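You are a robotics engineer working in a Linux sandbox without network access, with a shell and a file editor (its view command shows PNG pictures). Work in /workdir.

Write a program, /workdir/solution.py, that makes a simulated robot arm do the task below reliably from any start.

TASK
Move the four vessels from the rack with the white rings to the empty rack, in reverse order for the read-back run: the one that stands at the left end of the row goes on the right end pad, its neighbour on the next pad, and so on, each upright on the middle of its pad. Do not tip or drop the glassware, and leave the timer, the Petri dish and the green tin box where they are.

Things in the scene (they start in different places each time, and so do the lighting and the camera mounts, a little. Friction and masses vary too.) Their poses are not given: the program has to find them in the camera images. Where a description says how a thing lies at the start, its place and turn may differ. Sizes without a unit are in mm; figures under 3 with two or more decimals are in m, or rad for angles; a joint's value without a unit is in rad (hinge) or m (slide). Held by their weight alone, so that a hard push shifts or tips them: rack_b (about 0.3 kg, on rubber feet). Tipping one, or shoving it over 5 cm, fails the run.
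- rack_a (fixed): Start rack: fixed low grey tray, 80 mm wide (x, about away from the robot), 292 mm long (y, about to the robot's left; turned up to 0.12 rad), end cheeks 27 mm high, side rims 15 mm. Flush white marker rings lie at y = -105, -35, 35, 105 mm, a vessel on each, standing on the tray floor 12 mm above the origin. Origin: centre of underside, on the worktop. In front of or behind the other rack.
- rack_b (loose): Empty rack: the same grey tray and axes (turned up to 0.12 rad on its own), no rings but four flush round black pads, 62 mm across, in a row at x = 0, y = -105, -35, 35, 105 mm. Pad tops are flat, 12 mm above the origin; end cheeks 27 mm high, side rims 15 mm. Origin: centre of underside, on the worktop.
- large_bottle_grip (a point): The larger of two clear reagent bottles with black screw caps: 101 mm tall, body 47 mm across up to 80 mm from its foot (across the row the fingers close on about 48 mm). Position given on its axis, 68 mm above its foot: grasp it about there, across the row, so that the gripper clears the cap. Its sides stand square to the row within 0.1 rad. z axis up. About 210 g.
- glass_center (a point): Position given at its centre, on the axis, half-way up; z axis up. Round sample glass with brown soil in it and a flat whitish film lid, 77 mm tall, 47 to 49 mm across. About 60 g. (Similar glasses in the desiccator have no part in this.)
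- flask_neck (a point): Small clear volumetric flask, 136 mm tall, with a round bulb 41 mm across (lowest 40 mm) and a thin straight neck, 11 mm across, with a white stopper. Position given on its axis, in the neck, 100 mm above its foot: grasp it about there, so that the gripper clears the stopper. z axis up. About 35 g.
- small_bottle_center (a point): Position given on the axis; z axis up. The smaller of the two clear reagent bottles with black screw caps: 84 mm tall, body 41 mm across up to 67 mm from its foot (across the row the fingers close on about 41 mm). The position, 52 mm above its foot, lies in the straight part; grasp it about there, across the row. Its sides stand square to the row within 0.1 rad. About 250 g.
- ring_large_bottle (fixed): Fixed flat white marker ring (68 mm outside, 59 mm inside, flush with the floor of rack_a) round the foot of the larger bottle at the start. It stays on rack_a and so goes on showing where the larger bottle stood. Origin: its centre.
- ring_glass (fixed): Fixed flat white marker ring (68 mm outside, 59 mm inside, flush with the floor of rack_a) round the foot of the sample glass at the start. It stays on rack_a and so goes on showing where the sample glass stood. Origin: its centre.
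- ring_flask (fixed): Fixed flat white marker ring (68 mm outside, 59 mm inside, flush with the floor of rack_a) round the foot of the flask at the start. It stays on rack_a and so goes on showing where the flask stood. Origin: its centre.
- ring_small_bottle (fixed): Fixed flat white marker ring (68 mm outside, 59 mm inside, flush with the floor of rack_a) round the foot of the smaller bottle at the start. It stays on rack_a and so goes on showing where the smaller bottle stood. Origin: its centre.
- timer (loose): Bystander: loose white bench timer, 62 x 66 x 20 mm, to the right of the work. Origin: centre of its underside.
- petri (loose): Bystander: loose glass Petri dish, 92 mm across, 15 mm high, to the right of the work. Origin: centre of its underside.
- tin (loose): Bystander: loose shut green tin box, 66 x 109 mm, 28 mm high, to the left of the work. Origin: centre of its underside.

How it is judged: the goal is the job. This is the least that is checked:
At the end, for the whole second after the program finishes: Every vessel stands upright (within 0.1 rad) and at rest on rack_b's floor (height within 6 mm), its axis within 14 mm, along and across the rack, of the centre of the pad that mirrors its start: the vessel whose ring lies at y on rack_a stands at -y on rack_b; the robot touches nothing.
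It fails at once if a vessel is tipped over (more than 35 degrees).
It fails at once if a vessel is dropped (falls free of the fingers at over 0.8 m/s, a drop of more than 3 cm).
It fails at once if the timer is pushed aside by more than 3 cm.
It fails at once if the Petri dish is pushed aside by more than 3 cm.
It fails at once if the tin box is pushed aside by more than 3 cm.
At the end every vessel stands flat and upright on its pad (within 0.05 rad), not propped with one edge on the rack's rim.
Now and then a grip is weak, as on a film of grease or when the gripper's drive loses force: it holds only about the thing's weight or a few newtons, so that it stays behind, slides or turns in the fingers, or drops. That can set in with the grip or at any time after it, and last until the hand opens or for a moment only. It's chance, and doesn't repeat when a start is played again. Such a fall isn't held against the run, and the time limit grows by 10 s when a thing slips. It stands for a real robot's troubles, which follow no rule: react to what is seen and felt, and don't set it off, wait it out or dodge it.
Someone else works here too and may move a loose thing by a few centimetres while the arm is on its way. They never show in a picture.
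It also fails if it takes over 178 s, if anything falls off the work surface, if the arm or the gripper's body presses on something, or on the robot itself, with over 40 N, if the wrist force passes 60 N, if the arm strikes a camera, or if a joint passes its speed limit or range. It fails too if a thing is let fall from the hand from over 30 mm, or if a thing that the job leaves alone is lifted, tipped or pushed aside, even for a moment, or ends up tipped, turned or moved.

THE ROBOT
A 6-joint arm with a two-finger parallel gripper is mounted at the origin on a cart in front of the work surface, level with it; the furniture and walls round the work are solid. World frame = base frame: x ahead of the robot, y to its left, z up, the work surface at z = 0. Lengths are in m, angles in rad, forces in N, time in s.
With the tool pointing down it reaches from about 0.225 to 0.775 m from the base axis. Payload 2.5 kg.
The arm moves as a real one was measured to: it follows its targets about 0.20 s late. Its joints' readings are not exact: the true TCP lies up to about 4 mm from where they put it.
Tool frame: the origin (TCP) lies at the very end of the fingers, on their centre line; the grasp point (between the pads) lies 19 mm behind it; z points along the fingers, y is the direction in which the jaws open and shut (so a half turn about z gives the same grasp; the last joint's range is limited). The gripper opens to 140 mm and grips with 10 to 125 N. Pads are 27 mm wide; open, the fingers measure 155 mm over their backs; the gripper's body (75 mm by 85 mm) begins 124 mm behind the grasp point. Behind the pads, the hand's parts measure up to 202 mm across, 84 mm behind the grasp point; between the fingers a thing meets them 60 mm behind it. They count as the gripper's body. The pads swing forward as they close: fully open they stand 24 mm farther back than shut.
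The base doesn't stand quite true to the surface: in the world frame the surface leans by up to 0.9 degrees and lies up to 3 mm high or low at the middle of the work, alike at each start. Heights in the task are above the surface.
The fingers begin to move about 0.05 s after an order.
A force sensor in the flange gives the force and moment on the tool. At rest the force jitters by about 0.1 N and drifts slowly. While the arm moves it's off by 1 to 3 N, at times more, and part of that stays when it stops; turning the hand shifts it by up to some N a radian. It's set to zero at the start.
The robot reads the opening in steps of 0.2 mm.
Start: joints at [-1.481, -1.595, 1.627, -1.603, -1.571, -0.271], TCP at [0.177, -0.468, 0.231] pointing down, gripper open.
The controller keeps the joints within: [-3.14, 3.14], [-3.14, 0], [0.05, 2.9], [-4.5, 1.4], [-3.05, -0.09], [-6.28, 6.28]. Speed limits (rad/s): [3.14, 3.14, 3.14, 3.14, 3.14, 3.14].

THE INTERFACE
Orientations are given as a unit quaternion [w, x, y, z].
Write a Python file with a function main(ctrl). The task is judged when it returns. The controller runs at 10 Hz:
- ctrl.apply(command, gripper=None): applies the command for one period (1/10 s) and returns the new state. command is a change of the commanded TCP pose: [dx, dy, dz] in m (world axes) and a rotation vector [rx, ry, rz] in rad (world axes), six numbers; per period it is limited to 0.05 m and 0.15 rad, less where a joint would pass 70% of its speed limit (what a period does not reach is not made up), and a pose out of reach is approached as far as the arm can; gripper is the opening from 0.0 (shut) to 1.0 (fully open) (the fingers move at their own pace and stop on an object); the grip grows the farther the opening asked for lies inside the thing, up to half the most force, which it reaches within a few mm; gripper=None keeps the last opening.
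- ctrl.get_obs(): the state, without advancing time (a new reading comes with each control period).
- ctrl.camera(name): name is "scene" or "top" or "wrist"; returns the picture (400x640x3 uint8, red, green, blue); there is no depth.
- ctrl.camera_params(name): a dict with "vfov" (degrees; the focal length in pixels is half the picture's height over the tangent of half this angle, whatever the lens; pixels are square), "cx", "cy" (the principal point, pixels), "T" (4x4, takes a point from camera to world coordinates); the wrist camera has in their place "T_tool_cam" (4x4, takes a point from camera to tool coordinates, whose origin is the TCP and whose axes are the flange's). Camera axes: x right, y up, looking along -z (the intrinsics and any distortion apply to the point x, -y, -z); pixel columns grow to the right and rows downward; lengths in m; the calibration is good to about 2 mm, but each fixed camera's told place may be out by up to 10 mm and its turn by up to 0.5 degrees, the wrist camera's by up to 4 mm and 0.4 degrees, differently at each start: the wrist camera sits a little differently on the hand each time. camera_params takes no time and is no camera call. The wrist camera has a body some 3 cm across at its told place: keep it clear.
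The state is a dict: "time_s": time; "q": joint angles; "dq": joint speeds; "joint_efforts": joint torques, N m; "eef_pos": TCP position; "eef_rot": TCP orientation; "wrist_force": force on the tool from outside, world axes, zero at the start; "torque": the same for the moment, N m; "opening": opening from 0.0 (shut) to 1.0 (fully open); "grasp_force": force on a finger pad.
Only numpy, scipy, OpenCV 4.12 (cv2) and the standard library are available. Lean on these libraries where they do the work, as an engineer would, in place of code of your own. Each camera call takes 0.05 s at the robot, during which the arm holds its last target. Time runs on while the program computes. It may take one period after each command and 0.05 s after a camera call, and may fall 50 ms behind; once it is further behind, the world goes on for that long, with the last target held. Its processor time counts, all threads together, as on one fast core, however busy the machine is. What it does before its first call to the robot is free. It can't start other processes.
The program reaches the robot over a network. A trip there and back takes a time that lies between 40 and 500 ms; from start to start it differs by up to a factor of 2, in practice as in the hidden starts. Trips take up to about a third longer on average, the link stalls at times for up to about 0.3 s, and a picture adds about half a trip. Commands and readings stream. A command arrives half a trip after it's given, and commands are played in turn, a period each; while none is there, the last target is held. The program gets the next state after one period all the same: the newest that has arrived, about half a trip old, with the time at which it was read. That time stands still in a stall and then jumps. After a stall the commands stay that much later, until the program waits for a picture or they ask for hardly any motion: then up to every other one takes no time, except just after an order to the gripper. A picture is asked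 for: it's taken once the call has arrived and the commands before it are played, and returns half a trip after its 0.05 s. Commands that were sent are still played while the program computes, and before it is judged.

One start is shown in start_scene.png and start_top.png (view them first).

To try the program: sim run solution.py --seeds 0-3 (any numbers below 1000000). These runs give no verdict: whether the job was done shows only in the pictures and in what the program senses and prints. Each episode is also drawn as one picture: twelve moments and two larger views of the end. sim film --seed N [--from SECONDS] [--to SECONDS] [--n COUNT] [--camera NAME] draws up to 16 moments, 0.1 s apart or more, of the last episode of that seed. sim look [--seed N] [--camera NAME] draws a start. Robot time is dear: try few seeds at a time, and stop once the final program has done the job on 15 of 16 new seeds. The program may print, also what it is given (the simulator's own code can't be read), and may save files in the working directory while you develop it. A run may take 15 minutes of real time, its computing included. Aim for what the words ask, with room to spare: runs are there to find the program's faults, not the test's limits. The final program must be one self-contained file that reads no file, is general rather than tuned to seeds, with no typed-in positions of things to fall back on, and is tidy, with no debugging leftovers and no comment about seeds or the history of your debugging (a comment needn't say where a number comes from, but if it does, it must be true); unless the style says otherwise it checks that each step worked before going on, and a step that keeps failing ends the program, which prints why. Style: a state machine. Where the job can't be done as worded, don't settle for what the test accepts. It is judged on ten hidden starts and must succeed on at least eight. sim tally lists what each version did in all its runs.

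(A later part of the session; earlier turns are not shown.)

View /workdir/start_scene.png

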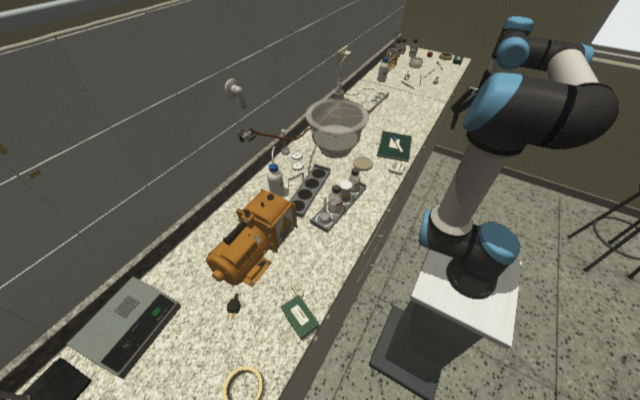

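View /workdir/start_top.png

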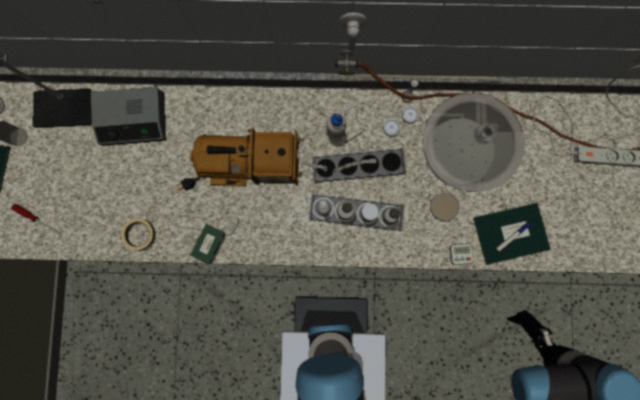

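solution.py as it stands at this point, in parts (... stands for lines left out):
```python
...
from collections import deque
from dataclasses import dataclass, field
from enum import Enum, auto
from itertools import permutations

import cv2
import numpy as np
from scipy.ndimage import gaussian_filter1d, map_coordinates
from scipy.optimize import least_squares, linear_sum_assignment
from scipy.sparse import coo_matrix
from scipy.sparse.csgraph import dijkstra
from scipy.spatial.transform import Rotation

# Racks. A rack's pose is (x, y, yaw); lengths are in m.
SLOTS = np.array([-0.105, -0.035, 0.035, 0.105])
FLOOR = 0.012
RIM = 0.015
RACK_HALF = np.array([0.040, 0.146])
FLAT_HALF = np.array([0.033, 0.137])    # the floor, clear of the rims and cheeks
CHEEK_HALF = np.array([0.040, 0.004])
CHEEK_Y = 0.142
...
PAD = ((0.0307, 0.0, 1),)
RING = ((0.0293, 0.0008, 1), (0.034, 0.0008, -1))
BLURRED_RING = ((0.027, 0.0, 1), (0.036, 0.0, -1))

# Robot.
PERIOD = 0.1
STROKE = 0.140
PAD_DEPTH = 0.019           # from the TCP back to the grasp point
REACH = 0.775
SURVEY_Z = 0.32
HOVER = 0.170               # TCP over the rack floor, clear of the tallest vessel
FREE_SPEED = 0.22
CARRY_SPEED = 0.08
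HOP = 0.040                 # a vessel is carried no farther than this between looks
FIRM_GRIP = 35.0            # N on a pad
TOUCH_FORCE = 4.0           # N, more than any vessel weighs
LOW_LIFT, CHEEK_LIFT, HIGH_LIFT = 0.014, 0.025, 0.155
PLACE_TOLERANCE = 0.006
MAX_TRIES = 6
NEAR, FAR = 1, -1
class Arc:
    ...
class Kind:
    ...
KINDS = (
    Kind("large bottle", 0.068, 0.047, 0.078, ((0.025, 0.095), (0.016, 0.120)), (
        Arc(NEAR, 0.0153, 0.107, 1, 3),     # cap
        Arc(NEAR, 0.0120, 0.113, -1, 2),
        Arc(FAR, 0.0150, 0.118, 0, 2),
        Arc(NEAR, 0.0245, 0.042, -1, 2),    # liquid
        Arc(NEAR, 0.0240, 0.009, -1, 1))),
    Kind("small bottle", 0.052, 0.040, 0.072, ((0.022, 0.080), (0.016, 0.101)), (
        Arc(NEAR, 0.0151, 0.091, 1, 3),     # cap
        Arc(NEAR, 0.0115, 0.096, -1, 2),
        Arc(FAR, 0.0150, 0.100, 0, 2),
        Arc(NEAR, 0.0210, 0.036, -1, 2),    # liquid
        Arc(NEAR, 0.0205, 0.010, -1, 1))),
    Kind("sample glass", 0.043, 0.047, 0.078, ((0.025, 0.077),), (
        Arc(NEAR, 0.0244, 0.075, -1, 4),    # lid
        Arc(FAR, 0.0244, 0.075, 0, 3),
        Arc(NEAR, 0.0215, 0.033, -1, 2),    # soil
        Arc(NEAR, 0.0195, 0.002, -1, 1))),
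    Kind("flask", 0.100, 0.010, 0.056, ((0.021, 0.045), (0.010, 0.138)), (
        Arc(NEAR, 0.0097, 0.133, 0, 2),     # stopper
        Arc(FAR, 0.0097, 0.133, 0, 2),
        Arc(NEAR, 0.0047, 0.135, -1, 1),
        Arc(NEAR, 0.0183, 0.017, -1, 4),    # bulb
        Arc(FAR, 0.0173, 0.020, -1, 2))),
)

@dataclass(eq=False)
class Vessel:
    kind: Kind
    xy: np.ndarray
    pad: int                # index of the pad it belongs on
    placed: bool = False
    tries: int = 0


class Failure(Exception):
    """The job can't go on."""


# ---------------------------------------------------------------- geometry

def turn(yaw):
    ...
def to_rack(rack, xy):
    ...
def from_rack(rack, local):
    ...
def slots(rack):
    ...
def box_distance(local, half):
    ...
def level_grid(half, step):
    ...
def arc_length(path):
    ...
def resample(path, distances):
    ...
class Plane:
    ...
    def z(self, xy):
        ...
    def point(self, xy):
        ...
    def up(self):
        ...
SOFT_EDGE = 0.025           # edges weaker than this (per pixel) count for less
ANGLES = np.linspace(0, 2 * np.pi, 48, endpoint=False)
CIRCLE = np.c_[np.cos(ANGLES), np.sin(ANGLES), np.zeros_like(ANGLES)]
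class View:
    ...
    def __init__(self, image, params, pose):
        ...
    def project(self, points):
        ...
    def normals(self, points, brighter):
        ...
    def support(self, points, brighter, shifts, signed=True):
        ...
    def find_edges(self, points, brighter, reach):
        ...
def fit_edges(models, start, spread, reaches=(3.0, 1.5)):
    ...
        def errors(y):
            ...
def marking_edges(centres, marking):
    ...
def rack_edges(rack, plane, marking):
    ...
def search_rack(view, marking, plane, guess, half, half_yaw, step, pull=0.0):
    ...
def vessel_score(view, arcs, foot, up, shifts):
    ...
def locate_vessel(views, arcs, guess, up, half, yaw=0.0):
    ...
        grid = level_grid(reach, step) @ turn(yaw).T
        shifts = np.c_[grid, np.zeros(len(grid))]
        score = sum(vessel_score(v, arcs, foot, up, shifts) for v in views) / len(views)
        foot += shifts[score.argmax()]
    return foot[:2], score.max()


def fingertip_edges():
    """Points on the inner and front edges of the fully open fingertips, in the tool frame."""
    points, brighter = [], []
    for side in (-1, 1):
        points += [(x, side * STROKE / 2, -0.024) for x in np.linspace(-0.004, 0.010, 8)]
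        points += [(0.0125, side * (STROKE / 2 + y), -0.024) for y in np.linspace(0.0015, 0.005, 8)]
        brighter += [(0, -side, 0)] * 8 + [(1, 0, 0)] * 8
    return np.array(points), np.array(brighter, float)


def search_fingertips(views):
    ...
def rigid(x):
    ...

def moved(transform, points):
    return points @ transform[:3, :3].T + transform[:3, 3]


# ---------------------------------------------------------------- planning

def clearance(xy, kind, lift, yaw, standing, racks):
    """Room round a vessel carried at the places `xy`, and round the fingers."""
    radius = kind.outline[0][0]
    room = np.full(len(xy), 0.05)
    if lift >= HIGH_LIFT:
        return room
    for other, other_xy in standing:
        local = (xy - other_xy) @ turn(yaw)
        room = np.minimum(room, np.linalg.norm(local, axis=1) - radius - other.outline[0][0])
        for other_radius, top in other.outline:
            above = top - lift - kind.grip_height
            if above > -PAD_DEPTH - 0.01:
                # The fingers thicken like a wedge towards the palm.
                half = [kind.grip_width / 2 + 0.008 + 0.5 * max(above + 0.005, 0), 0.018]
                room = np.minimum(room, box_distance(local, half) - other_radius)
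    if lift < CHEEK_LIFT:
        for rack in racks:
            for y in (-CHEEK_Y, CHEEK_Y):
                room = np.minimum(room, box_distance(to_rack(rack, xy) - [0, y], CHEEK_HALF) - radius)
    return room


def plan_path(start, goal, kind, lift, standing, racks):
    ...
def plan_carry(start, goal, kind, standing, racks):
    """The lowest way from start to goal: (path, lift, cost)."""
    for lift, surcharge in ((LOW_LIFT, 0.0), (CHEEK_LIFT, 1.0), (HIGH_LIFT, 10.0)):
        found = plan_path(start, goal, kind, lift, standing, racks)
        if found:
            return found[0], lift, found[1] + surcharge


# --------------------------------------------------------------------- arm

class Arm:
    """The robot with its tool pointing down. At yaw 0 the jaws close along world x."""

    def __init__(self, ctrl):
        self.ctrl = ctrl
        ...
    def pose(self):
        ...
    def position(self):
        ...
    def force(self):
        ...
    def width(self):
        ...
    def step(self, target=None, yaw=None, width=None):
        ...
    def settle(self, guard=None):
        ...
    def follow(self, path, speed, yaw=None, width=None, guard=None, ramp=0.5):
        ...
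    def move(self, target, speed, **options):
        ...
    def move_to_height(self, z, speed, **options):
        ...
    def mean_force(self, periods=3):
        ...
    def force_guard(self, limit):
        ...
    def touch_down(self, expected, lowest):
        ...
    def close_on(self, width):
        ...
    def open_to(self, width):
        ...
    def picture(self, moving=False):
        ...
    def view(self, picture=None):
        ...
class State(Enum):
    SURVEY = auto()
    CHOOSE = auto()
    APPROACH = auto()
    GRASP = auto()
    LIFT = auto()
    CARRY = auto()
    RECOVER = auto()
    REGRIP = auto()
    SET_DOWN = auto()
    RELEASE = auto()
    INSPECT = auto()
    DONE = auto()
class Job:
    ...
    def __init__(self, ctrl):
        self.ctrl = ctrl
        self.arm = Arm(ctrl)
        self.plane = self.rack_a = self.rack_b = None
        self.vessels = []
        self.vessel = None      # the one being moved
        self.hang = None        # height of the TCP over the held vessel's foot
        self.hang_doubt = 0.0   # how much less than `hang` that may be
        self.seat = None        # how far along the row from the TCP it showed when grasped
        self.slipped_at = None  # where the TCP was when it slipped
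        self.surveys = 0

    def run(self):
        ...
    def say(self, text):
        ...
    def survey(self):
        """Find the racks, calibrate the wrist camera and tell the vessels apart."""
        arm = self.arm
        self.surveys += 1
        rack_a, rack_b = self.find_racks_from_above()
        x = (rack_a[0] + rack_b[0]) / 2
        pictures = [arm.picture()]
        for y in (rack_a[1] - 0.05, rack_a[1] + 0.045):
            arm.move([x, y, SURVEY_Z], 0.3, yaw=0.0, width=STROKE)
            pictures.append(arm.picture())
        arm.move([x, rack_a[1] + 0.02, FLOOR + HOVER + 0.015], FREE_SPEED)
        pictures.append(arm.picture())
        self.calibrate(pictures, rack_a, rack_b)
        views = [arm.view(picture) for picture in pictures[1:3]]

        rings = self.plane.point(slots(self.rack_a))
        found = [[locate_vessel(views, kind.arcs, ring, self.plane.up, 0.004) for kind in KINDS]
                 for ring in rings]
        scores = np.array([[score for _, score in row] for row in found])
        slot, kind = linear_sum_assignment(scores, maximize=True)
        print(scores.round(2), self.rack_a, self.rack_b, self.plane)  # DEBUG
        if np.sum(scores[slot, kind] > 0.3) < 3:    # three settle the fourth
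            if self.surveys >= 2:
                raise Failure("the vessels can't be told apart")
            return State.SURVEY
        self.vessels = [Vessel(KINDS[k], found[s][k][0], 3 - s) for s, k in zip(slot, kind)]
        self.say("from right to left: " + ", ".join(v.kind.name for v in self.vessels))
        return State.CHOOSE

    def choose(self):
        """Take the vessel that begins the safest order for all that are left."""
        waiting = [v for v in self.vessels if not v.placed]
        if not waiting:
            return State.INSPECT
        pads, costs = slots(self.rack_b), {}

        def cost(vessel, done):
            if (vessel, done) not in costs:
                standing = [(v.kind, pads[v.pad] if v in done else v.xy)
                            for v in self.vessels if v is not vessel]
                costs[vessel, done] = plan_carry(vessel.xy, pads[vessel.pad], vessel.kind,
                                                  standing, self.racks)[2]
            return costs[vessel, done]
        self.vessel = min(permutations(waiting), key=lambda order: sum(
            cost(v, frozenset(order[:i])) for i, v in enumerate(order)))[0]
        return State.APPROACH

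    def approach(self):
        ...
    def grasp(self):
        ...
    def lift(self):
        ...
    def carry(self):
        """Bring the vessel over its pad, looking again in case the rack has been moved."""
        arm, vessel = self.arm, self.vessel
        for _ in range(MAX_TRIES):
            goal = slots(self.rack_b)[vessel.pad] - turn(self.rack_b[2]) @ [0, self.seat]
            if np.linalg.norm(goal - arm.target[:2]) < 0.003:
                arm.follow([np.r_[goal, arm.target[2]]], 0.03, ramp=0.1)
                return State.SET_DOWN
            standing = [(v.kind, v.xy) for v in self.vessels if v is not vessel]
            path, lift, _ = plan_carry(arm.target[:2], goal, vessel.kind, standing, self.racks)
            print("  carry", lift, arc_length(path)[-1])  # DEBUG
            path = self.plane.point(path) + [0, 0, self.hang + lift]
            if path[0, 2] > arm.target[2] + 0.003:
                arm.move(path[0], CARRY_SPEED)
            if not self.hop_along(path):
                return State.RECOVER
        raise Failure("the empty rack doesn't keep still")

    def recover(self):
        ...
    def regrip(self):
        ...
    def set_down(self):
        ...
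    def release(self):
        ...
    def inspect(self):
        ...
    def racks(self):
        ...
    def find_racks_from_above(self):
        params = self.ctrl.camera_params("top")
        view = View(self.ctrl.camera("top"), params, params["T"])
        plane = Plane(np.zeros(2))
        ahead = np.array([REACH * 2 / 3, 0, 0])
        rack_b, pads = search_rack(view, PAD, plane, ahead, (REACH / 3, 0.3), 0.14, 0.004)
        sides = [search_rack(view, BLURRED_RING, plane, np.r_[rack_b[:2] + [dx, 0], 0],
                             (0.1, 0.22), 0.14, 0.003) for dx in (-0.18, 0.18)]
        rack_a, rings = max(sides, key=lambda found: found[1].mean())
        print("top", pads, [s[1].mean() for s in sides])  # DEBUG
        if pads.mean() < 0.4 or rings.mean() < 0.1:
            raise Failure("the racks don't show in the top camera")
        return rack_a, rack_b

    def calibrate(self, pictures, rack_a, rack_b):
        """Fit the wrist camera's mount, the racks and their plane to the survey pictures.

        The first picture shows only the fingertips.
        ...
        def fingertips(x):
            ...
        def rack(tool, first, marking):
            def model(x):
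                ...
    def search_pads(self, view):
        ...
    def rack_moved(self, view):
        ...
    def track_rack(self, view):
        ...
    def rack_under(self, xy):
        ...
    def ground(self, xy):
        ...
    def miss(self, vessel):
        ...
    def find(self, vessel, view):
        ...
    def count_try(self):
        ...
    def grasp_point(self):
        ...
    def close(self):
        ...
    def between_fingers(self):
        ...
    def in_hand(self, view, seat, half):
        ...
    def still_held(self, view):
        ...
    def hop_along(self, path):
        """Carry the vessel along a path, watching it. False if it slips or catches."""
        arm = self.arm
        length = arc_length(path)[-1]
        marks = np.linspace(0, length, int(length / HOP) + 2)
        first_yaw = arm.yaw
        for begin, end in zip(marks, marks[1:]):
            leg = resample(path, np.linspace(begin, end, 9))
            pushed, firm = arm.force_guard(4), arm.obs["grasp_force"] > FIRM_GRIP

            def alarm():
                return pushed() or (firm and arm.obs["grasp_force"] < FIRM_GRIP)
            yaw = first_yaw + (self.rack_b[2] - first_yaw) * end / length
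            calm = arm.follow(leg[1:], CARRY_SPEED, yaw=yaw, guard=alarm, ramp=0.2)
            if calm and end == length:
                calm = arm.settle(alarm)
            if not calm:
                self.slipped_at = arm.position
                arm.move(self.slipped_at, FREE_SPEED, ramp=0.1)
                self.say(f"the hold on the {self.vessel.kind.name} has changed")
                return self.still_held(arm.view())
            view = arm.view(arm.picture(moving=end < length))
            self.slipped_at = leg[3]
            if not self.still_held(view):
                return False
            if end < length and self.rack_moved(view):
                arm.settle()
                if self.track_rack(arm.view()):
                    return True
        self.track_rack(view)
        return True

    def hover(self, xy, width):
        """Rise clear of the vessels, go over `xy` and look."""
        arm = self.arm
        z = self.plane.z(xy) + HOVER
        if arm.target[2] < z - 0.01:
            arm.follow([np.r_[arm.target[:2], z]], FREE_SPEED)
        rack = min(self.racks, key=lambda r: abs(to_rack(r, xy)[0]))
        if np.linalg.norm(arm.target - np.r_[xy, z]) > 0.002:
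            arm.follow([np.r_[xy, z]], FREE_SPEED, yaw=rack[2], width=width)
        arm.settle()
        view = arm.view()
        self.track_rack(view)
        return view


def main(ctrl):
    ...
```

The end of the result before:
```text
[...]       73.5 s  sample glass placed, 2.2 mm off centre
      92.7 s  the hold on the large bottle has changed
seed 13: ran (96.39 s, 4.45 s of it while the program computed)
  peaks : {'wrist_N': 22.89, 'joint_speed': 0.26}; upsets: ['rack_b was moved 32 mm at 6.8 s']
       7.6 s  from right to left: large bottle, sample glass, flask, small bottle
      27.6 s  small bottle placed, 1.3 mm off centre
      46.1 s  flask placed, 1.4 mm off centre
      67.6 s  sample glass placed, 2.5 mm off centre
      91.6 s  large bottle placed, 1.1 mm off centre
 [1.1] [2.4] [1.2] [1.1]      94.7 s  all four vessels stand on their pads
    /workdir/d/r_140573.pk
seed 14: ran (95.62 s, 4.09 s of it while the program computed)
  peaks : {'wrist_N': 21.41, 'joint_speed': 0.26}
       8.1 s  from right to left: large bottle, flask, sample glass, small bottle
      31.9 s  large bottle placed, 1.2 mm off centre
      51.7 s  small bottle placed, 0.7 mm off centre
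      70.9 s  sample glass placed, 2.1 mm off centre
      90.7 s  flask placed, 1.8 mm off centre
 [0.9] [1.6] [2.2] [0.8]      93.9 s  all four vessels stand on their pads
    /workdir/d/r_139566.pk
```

```bash
cd /workdir; grep -A2 '^seed 12' d/out_7-14.txt | head; sed -n '/^seed 12:/,/^seed 13:/p' d/out_7-14.txt | tail -42; ls -t d/r_*.pk | head -9; ls pics | grep _12
```

```text
seed 12: stopped at 93.82 s: the force at the wrist passed 60 N (93.82 s, 4.07 s of it while the program computed)
  peaks (forces smoothed over 0.04 s; joint_speed as a share of its limit): {'wrist_N': 61.23, 'joint_speed': 0.25}
  printed:
--
seed 12 drawn, picture: /workdir/pics/film_25_12.png
seed 13 drawn, picture: /workdir/pics/film_25_13.png
seed 14 drawn, picture: /workdir/pics/film_25_14.png
      hand 68.1 0.60 0.60 0.0
      rack [0.26 0.46 0.32 0.2 ] [1.5 0.  0. ]
    68.3 SET_DOWN
      touch 0.8 [-2.3517  0.7609 10.5404]
    70.7 RELEASE
      rack [0.51 0.84 0.42 0.66] [0. 0. 0.]
      find sample glass 0.59 0.59 [ 2.  -0.5] [ 2.  -0.5]
      73.5 s  sample glass placed, 2.2 mm off centre
    73.5 CHOOSE
    73.5 APPROACH
      rack [0.44 0.29 0.12 0.  ] [-1.5  0.   0. ]
      find large bottle 0.68 0.68 [-0.5 -0.3] [-0.5 -0.2]
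    76.7 GRASP
      find large bottle 0.54 0.54 [-0.2  0.3] [-0.2  0.3]
      closed 45.8 61 [-1.1945  1.219   4.4548]
    80.7 LIFT
      rack [0.42 0.26 0.   0.  ] [0.  1.5 0. ]
      hand 82.2 0.63 0.63 -0.2
    82.2 CARRY
      carry 0.014 0.4416718100967029
      hand 83.3 0.62 0.62 0.0
      rack [0.53 0.4  0.   0.  ] [  1.5  -1.5 -20. ]
      hand 84.4 0.64 0.64 0.0
      rack [0.53 0.68 0.22 0.  ] [ 0.  -1.5  0. ]
      hand 85.6 0.61 0.61 0.0
      rack [0.56 0.66 0.38 0.  ] [ 0.  -1.5  0. ]
      hand 86.7 0.46 0.46 0.0
      rack [0.6  0.64 0.51 0.18] [ 0.  -1.5  0. ]
      hand 87.8 0.27 0.29 2.0
      rack [0.49 0.54 0.54 0.34] [1.5 0.  0. ]
      hand 89.0 0.63 0.63 0.0
      rack [0.54 0.59 0.49 0.15] [ 1.5 -1.5  0. ]
      hand 90.1 0.62 0.62 -0.2
      rack [0.44 0.74 0.54 0.12] [ 1.5 -1.5  0. ]
      hand 91.2 0.62 0.62 -0.2
      rack [0.36 0.75 0.49 0.14] [ 1.5 -1.5  0. ]
      hand 92.3 0.60 0.60 0.0
      rack [0.27 0.68 0.43 0.3 ] [ 1.5 -1.5  0. ]
      92.7 s  the hold on the large bottle has changed
      hand 93.2 0.64 0.64 -0.2
      carry 0.014 0.1097461410224664
seed 13: ran (96.39 s, 4.45 s of it while the program computed)
d/r_139566.pk
d/r_139519.pk
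d/r_140573.pk
d/r_142146.pk
d/r_141737.pk
d/r_139338.pk
d/r_142693.pk
d/r_142563.pk
d/r_142164.pk
film_25_12.png
```

```bash
cd /workdir; sim film --seed 12 --from 90 --to 93.8 --n 8 --camera wrist; sed -n '/^seed 12:/,/^seed 13:/p' d/out_7-14.txt | head -14
```

View /workdir/pics/film_25_12.png

```text
picture: /workdir/pics/part_0_12.png
seed 12: stopped at 93.82 s: the force at the wrist passed 60 N (93.82 s, 4.07 s of it while the program computed)
  peaks (forces smoothed over 0.04 s; joint_speed as a share of its limit): {'wrist_N': 61.23, 'joint_speed': 0.25}
  printed:
    0.0 SURVEY
    top [0.7568 0.7549 0.7659 0.7524] [np.float64(0.15579648825180528), np.float64(0.3966227479374733)]
    cal [ 0.1 -0.3  0.6  7.3 -4.4  3.2] [ 2.  -1.5 -4. ] 0.816690487079403
    [[0.72 0.43 0.33 0.25]
     [0.09 0.2  0.55 0.26]
     [0.09 0.08 0.13 0.5 ]
     [0.2  0.51 0.21 0.25]] [ 0.6668 -0.0642 -0.0713] [ 0.4776  0.0752 -0.0897] Plane(origin=array([0.5712, 0.011 ]), height=np.float64(0.01422179764510113), slope=array([ 0.0195, -0.0044]))
       8.4 s  from right to left: large bottle, sample glass, flask, small bottle
    8.4 CHOOSE
    8.4 APPROACH
      rack [0.73 0.8  0.83 0.5 ] [0. 0. 0.]
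```

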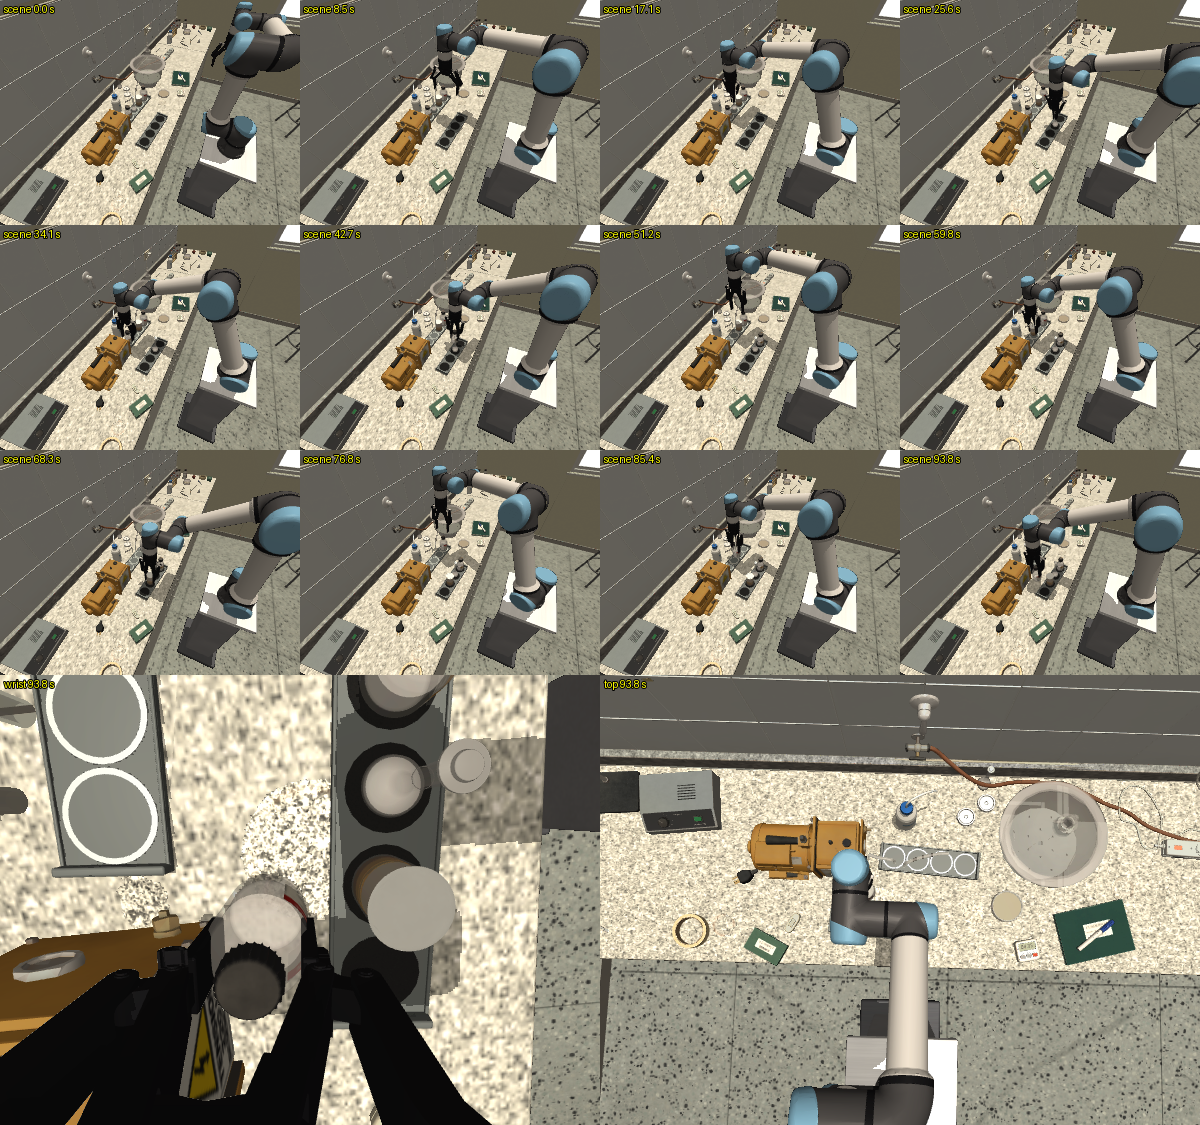

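```bash
cd /workdir; cat > cl.py <<'E'
from solution import *
import pickle,glob
from scipy.ndimage import median_filter
T=[]
for f in sorted(glob.glob('d/r_*.pk'))[:12]:
    d=pickle.load(open(f,'rb'));im=d['ims'][0][2];p=d['par']['top'];v=View(im,p,p['T'])
    L=np.log(im.astype('f4')+10);g=L.mean(2)
    rough=np.abs(cv2.GaussianBlur(g,(0,0),.8)-cv2.GaussianBlur(g,(0,0),2))
    rough=cv2.medianBlur(np.clip(rough*2000,0,255).astype('u1'),11).astype('f4')
    hue=cv2.GaussianBlur(L-g[...,None],(0,0),1.5)
    c=v.project(np.c_[np.r_[d['A'][:2]+d['B'][:2]]/2+level_grid((.15,.35),.01),np.zeros(31*71)]).astype(int)
    h0=np.median(hue[c[:,1],c[:,0]],0);r0=np.median(rough[c[:,1],c[:,0]]);g0=np.median(g[c[:,1],c[:,0]])
    m1=np.linalg.norm(hue-h0,axis=2)>.15;m2=(rough<.55*r0)
    m=cv2.morphologyEx((m1|m2).astype('u1'),cv2.MORPH_OPEN,np.ones((7,7),'u1'))>0
    o=im.copy();o[m&m2]=o[m&m2]*.5+[0,0,127];o[m&m1]=o[m&m1]*.5+[127,0,0]
    T.append(cv2.resize(o[80:290,220:520],None,fx=2,fy=2));print(r0,end=' ')
cv2.imwrite('d/m.png',np.vstack([np.hstack(T[i:i+3]) for i in range(0,12,3)])[...,::-1])
E
python3 cl.py; sed -i '/^print(.hose end/,$d' g.py; cat >> g.py <<'E'
print('\npump top',tri((0,146,358),(1,790-640,0+330)))
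cv2.imwrite('d/m1.png',np.hstack([cv2.resize(D[i][0][150:,50:350],None,fx=3,fy=3) for i in (0,1)])[...,::-1])
E
python3 g.py | tail -1
```

View /workdir/d/m.png

```text
39.0 58.0 67.0 54.0 58.0 48.0 43.0 48.0 42.0 55.0 36.0 46.0 pump top (array([ 1.0236,  0.6543, -0.4458]), [np.float64(0.0109), np.float64(0.0109)])
```

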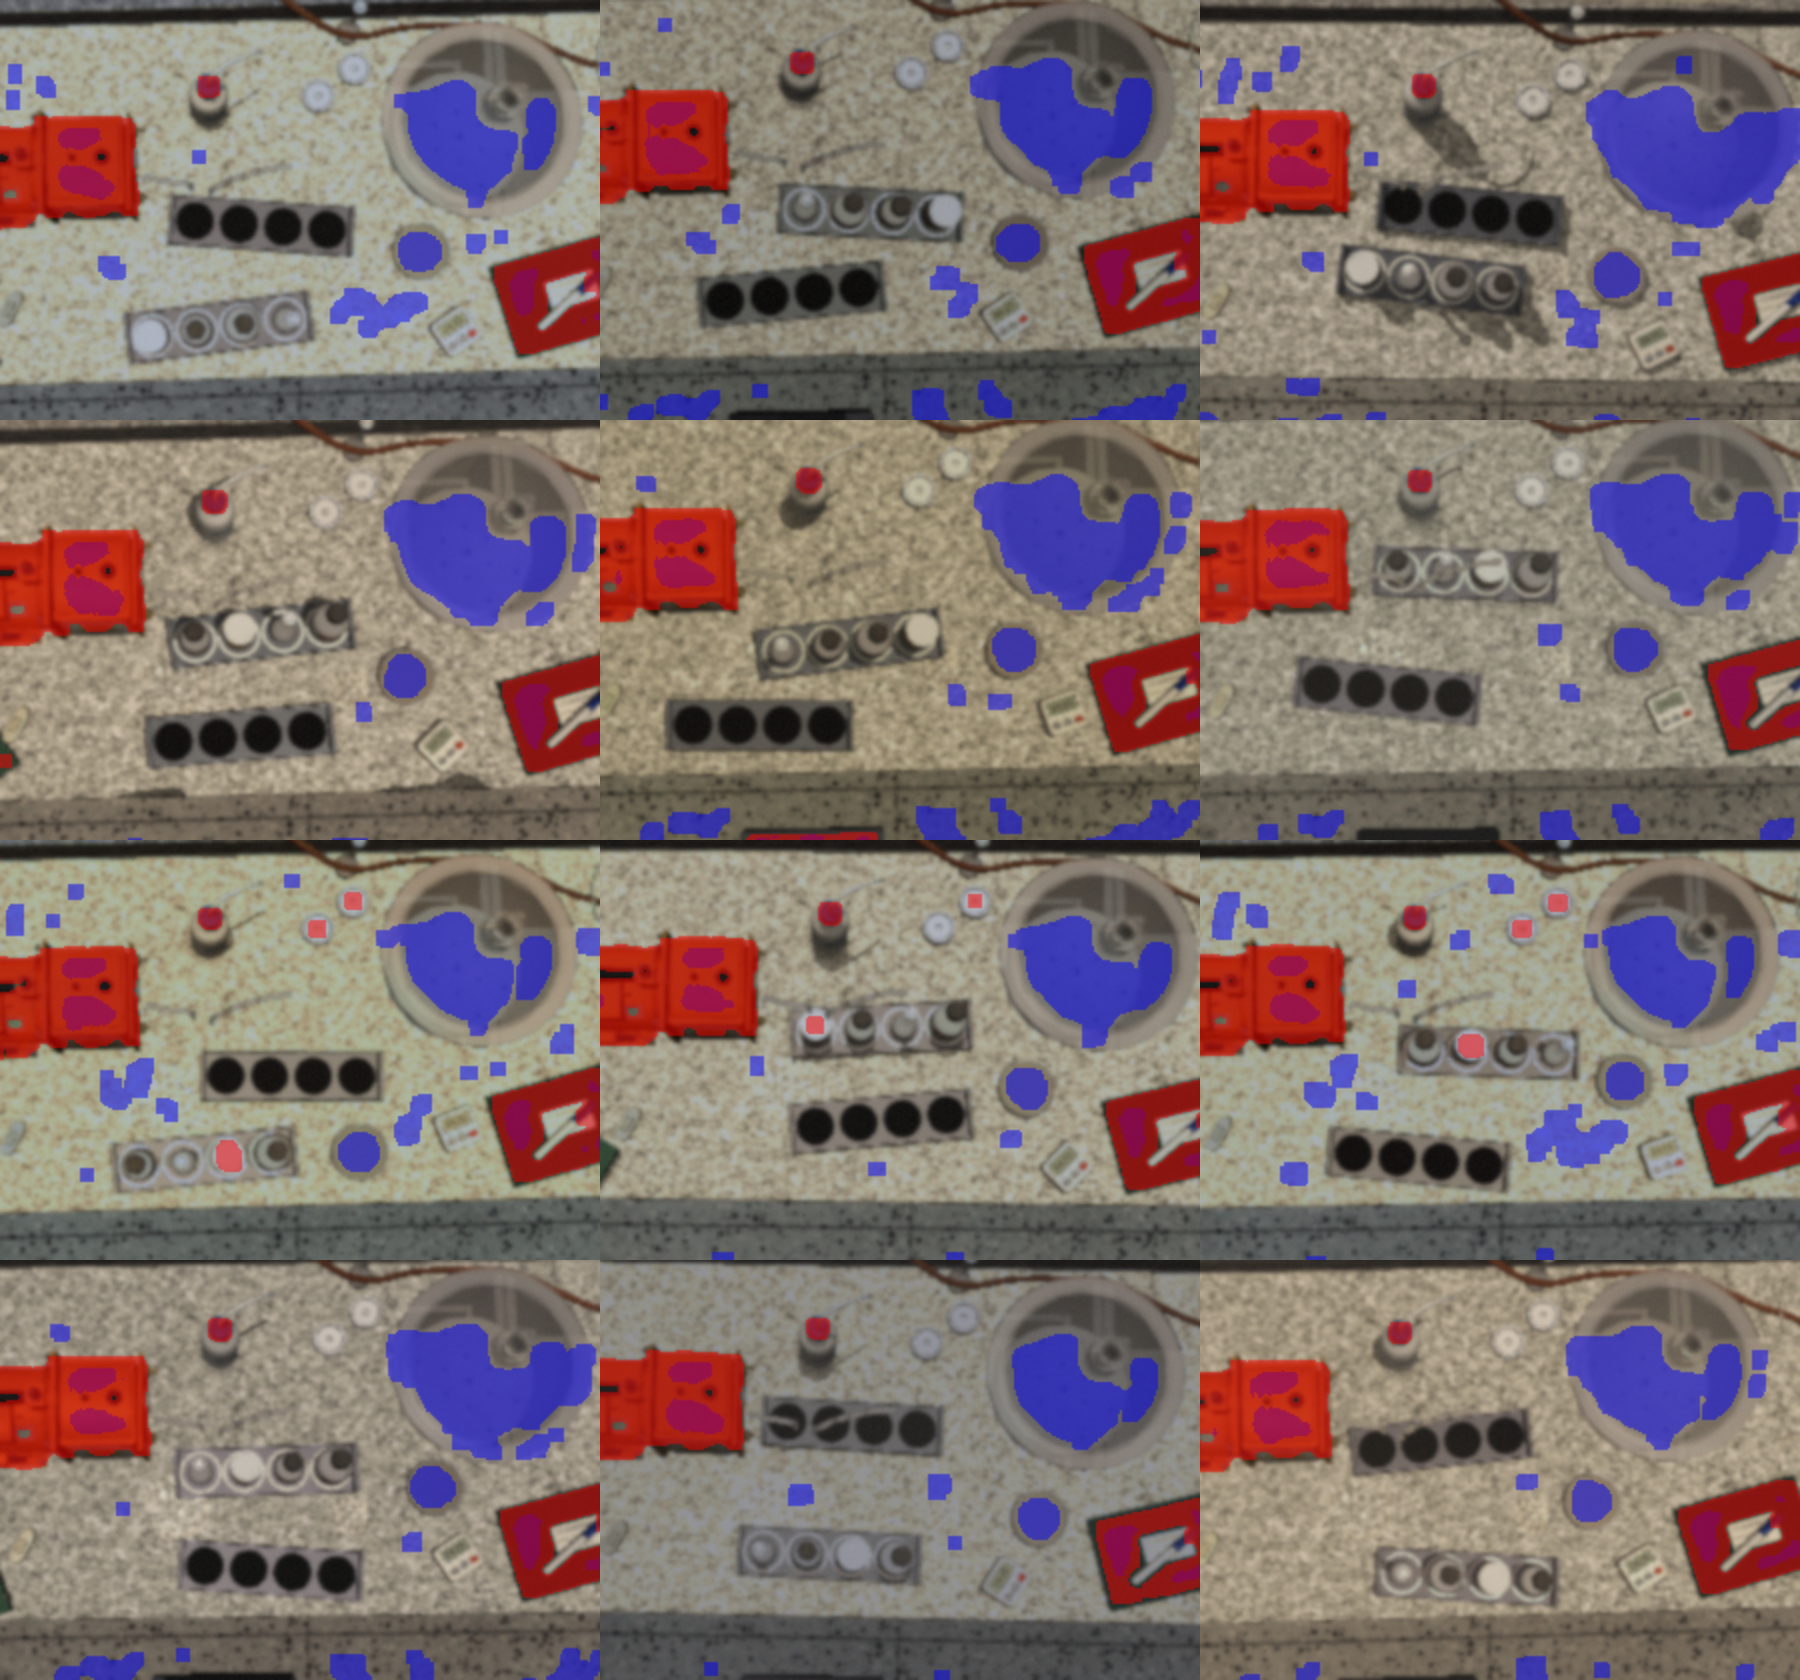

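```bash
cd /workdir; cat >> g.py <<'E'
print('knob',tri((0,147,357),('top',281,143)))
E
python3 g.py | tail -1; python3 - <<'E'
s=open('solution.py').read()
def rep(a,b):
    global s
    assert s.count(a)==1,(s.count(a),a)
    s=s.replace(a,b)
def between(a,b,new):
    global s
    i=s.index(a); j=s.index(b,i); s=s[:i]+new+s[j:]
rep("from scipy.spatial.transform","from scipy.spatial import cKDTree\nfrom scipy.spatial.transform")
rep("def fingertip_edges():",'''def find_clutter(image, view, middle):
    """Places (n x 2) round `middle` that strongly coloured equipment may take up.

    Its height is unknown, so a place counts if it is covered at any likely height.
    """
    logs = np.log(image.astype(np.float32) + 10)
    hue = cv2.GaussianBlur(logs - logs.mean(2, keepdims=True), (0, 0), 1.5)
    places = middle + level_grid((0.25, 0.35), 0.005)

    def at(picture, z):
        u, v = view.project(np.c_[places, np.full(len(places), z)]).round().astype(int).T
        return picture[v.clip(0, image.shape[0] - 1), u.clip(0, image.shape[1] - 1)]
    worktop = np.median(at(hue, 0.0), axis=0)
    coloured = (np.linalg.norm(hue - worktop, axis=2) > 0.28).astype(np.uint8)
    coloured = cv2.morphologyEx(coloured, cv2.MORPH_OPEN, np.ones((7, 7), np.uint8))
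    return places[np.any([at(coloured, z) for z in (0.0, 0.08, 0.16)], axis=0)]


def fingertip_edges():''')
between("def clearance(","# --------------------------------------------------------------------- arm",'''def load_clearance(xy, kind, lift, standing, racks):
    """Room round a vessel carried at the places `xy`, and round the fingers that hold it."""
    radius = kind.outline[0][0]
    room = np.full(len(xy), AMPLE_ROOM)
    if lift >= HIGH_LIFT:
        return room
    yaw = np.mean([rack[2] for rack in racks])
    for other, other_xy in standing:
        local = (xy - other_xy) @ turn(yaw)
        room = np.minimum(room, np.linalg.norm(local, axis=1) - radius - other.outline[0][0])
        for other_radius, top in other.outline:
            above = top - lift - kind.grip_height
            if above > -PAD_DEPTH - 0.01:
                # The fingers thicken like a wedge towards the palm.
                half = [kind.grip_width / 2 + 0.008 + 0.5 * max(above + 0.005, 0), 0.018]
                room = np.minimum(room, box_distance(local, half) - other_radius)
    if lift < CHEEK_LIFT:
        for rack in racks:
            for y in (-CHEEK_Y, CHEEK_Y):
                room = np.minimum(room, box_distance(to_rack(rack, xy) - [0, y], CHEEK_HALF) - radius)
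    return room


class Floorplan:
    """A grid over the two racks, anchored at `start`, on which level paths are planned."""
    STEP = 0.005
    LEAST_ROOM = 0.006

    def __init__(self, start, goal, racks, clutter):
        self.start, self.goal, self.racks = start, goal, racks
        corners = np.vstack([slots(rack) for rack in racks] + [start, goal])
        low = start - np.ceil((start - corners.min(0)) / self.STEP + 1) * self.STEP
        shape = tuple(((corners.max(0) - low) / self.STEP).astype(int) + 3)
        self.index = np.arange(shape[0] * shape[1]).reshape(shape)
        self.xy = low + np.argwhere(self.index >= 0) * self.STEP
        self.off_row = np.min([box_distance(to_rack(rack, self.xy), [0, SLOTS[-1]])
                               for rack in racks], axis=0)
        # Distance to the clutter in half hand sizes; over the rows themselves there is room.
        hands, _ = cKDTree(clutter / HAND_HALF).query(self.xy / HAND_HALF, p=np.inf, distance_upper_bound=3)
        self.hand_room = np.minimum((hands - 1) * HAND_HALF[1], AMPLE_ROOM)
        on_row = self.off_row < 2 * self.STEP
        self.hand_room[on_row] = np.maximum(self.hand_room[on_row], 2 * self.LEAST_ROOM)

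    def route(self, room, toll=0.0, strict=True):
        """The cheapest smooth (path, cost). If `strict`, None rather than a tight squeeze."""
        room = np.minimum(room, self.hand_room)
        to_start, to_goal = (np.linalg.norm(self.xy - p, axis=1) for p in (self.start, self.goal))
        free = (room >= self.LEAST_ROOM) | (np.minimum(to_start, to_goal) < 0.008) | (not strict)
        toll = 1 + toll + (0.016 / np.maximum(room, self.LEAST_ROOM / 2)) ** 3
        rows, columns = self.index.shape
        links = []
        for i, j in ((1, 0), (0, 1), (1, 1), (1, -1), (2, 1), (2, -1), (1, 2), (1, -2)):
            a = self.index[:rows - i, max(-j, 0):columns - max(j, 0)].ravel()
            b = a + i * columns + j
            a, b = a[free[a] & free[b]], b[free[a] & free[b]]
            links.append((a, b, np.hypot(i, j) * self.STEP * (toll[a] + toll[b]) / 2))
        a, b, length = map(np.concatenate, zip(*links))
        first, last = to_start.argmin(), to_goal.argmin()
        cost, previous = dijkstra(coo_matrix((length, (a, b)), (self.index.size,) * 2).tocsr(),
                                  directed=False, indices=last, return_predecessors=True)
        if not np.isfinite(cost[first]):
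            return None
        nodes = [first]
        while nodes[-1] != last:
            nodes.append(previous[nodes[-1]])
        path = np.vstack([self.start, self.xy[nodes[1:-1]], self.goal])
        return gaussian_filter1d(np.pad(path, ((4, 4), (0, 0)), "edge"), 1.0, axis=0), cost[first]

    def empty_route(self):
        """A path for the empty hand, above the vessels."""
        return self.route(AMPLE_ROOM, strict=False)[0]

    def carry_route(self, kind, standing, least_lift=LOW_LIFT):
        """The lowest way for a vessel, over the racks where it can be: (path, lift, cost)."""
        toll = 2 * np.minimum(self.off_row / 0.015, 1)
        for lift, surcharge in ((LOW_LIFT, 0.0), (CHEEK_LIFT, 1.0), (HIGH_LIFT, 10.0)):
            if lift >= least_lift:
                room = load_clearance(self.xy, kind, lift, standing, self.racks)
                found = self.route(room, toll, strict=lift < HIGH_LIFT)
                if found:
                    return found[0], lift, found[1] + surcharge


''')
rep("REACH = 0.775\n","HAND_HALF = np.array([0.080, 0.032])    # its outline from above, across and along the row\nAMPLE_ROOM = 0.05\nREACH = 0.775\n")
rep('''                costs[vessel, done] = plan_carry(vessel.xy, pads[vessel.pad], vessel.kind,
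                                                  standing, self.racks)[2]
''','''                costs[vessel, done] = plans[vessel].carry_route(vessel.kind, standing)[2]
''')
rep("        pads, costs = slots(self.rack_b), {}\n","        pads, costs = slots(self.rack_b), {}\n        plans = {v: self.floorplan(v.xy, pads[v.pad]) for v in waiting}\n")
rep("path, lift, _ = plan_carry(arm.target[:2], goal, vessel.kind, standing, self.racks)","path, lift, _ = self.floorplan(arm.target[:2], goal).carry_route(\n                vessel.kind, standing, vessel.least_lift)")
rep("    tries: int = 0\n","    tries: int = 0\n    least_lift: float = LOW_LIFT\n")
rep("self.plane = self.rack_a = self.rack_b = None","self.plane = self.rack_a = self.rack_b = self.clutter = None")
rep('''        view = View(self.ctrl.camera("top"), params, params["T"])
''','''        image = self.ctrl.camera("top")
        view = View(image, params, params["T"])
''')
rep('''top camera")
        return rack_a, rack_b
''','''top camera")
        self.clutter = find_clutter(image, view, (rack_a[:2] + rack_b[:2]) / 2)
        return rack_a, rack_b

    def floorplan(self, start, goal):
        return Floorplan(start, goal, self.racks, self.clutter)
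''')
rep("        x = (rack_a[0] + rack_b[0]) / 2\n","        middle = (rack_a[:2] + rack_b[:2]) / 2\n")
rep("arm.move([x, y, SURVEY_Z]","arm.move([middle[0], y, SURVEY_Z]")
rep("arm.move([x, rack_a[1] + 0.02, FLOOR + HOVER + 0.015], FREE_SPEED)","arm.move(np.r_[middle, SURVEY_Z - 0.11], FREE_SPEED)")
rep("            arm.follow([np.r_[xy, z]], FREE_SPEED, yaw=rack[2], width=width)","""            path = self.floorplan(arm.target[:2], xy).empty_route()
            heights = np.linspace(arm.target[2], z, len(path))
            arm.follow(np.c_[path, heights], FREE_SPEED, yaw=rack[2], width=width)""")
between("            if not calm:","            view = arm.view(arm.picture",'''            if not calm:
                return self.stop_short(leg[0], bumped=pushed())
''')
rep('''    def hover(self''','''    def stop_short(self, behind, bumped):
        """Halt a carry on a bump or a failing grip. True if the vessel is still in place."""
        arm, vessel = self.arm, self.vessel
        self.slipped_at = arm.position
        if bumped:
            self.slipped_at = resample(np.array([arm.position, behind]), [0.008])[0]
        arm.move(self.slipped_at, FREE_SPEED, ramp=0.1)
        self.say(f"the {vessel.kind.name} " + ("bumped into something" if bumped else "is held weakly"))
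        held = self.still_held(arm.view())
        if held and bumped:
            vessel.least_lift = CHEEK_LIFT if vessel.least_lift < CHEEK_LIFT else HIGH_LIFT
        return held

    def hover(self''')
open('solution.py','w').write(s)
E
cat > pl.py <<'E'
from solution import *
import pickle,glob,time
d=pickle.load(open('d/r_139570.pk','rb'));im=d['ims'][0][2];p=d['par']['top'];v=View(im,p,p['T'])
cl=find_clutter(im,v,np.array([.54,0]));q=cl[(cl[:,1]>.08)&(cl[:,1]<.22)];print(len(cl),q.min(0))
rng=np.random.default_rng(0);T=[];lifts=[];tt=[]
for n in range(80):
    far=np.array([rng.uniform(.56,.67),rng.uniform(-.11,-.04),rng.uniform(-.12,.12)]);near=np.array([far[0]-rng.uniform(.125,.21),rng.uniform(-.09,.1),rng.uniform(-.12,.12)])
    A,B=(far,near) if n%2 else (near,far)
    if n==1:A,B=np.array([.6668,-.0642,-.0713]),np.array([.4776,.0752,-.0897])
    j=Job.__new__(Job);j.rack_a,j.rack_b,j.clutter=A,B,cl
    j.vessels=[Vessel(KINDS[k],slots(A)[i],3-i) for i,k in enumerate(rng.permutation(4) if n!=1 else(0,2,3,1))]
    img=np.full((420,480,3),255,'u1');px=lambda p:np.c_[(.24-np.atleast_2d(p)[:,1])*1000,(.76-np.atleast_2d(p)[:,0])*1000].astype(int)
    for c in px(cl):cv2.circle(img,tuple(c),2,(0,120,255),-1)
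    for r,col in((A,(150,150,150)),(B,(0,0,0))):
        cv2.polylines(img,[px(from_rack(r,RACK_HALF*[[1,1],[1,-1],[-1,-1],[-1,1]]))],1,col)
        for c in px(slots(r)):cv2.circle(img,tuple(c),24,col)
    L=[]
    for k in range(4):
        t=time.process_time();j.choose();tt.append(time.process_time()-t);ve=j.vessel
        path,lift,c=j.floorplan(ve.xy,slots(B)[ve.pad]).carry_route(ve.kind,[(o.kind,o.xy) for o in j.vessels if o is not ve]);L.append(lift)
        cv2.polylines(img,[px(path)],0,[(0,0,255),(0,160,0),(255,0,0),(200,0,200)][k],2);ve.xy=slots(B)[ve.pad];ve.placed=True
    cv2.putText(img,str(L),(5,410),0,.5,0);lifts.append(L)
    if n<9 or (max(L)>.1 and len(T)<12):T.append(img)
print(np.unique(lifts,return_counts=True),max(tt))
while len(T)<12:T.append(T[0]*0)
cv2.imwrite('d/m.png',np.vstack([np.hstack(T[i:i+4]) for i in(0,4,8)]))
E
python3 pl.py
```

View /workdir/d/m.png

```text
knob (array([0.6847, 0.151 , 0.1882]), [np.float64(0.0144), np.float64(0.0144)])
1607 [0.595 0.13 ]
(array([0.014, 0.025]), array([314,   6])) 0.11474134400000002
```

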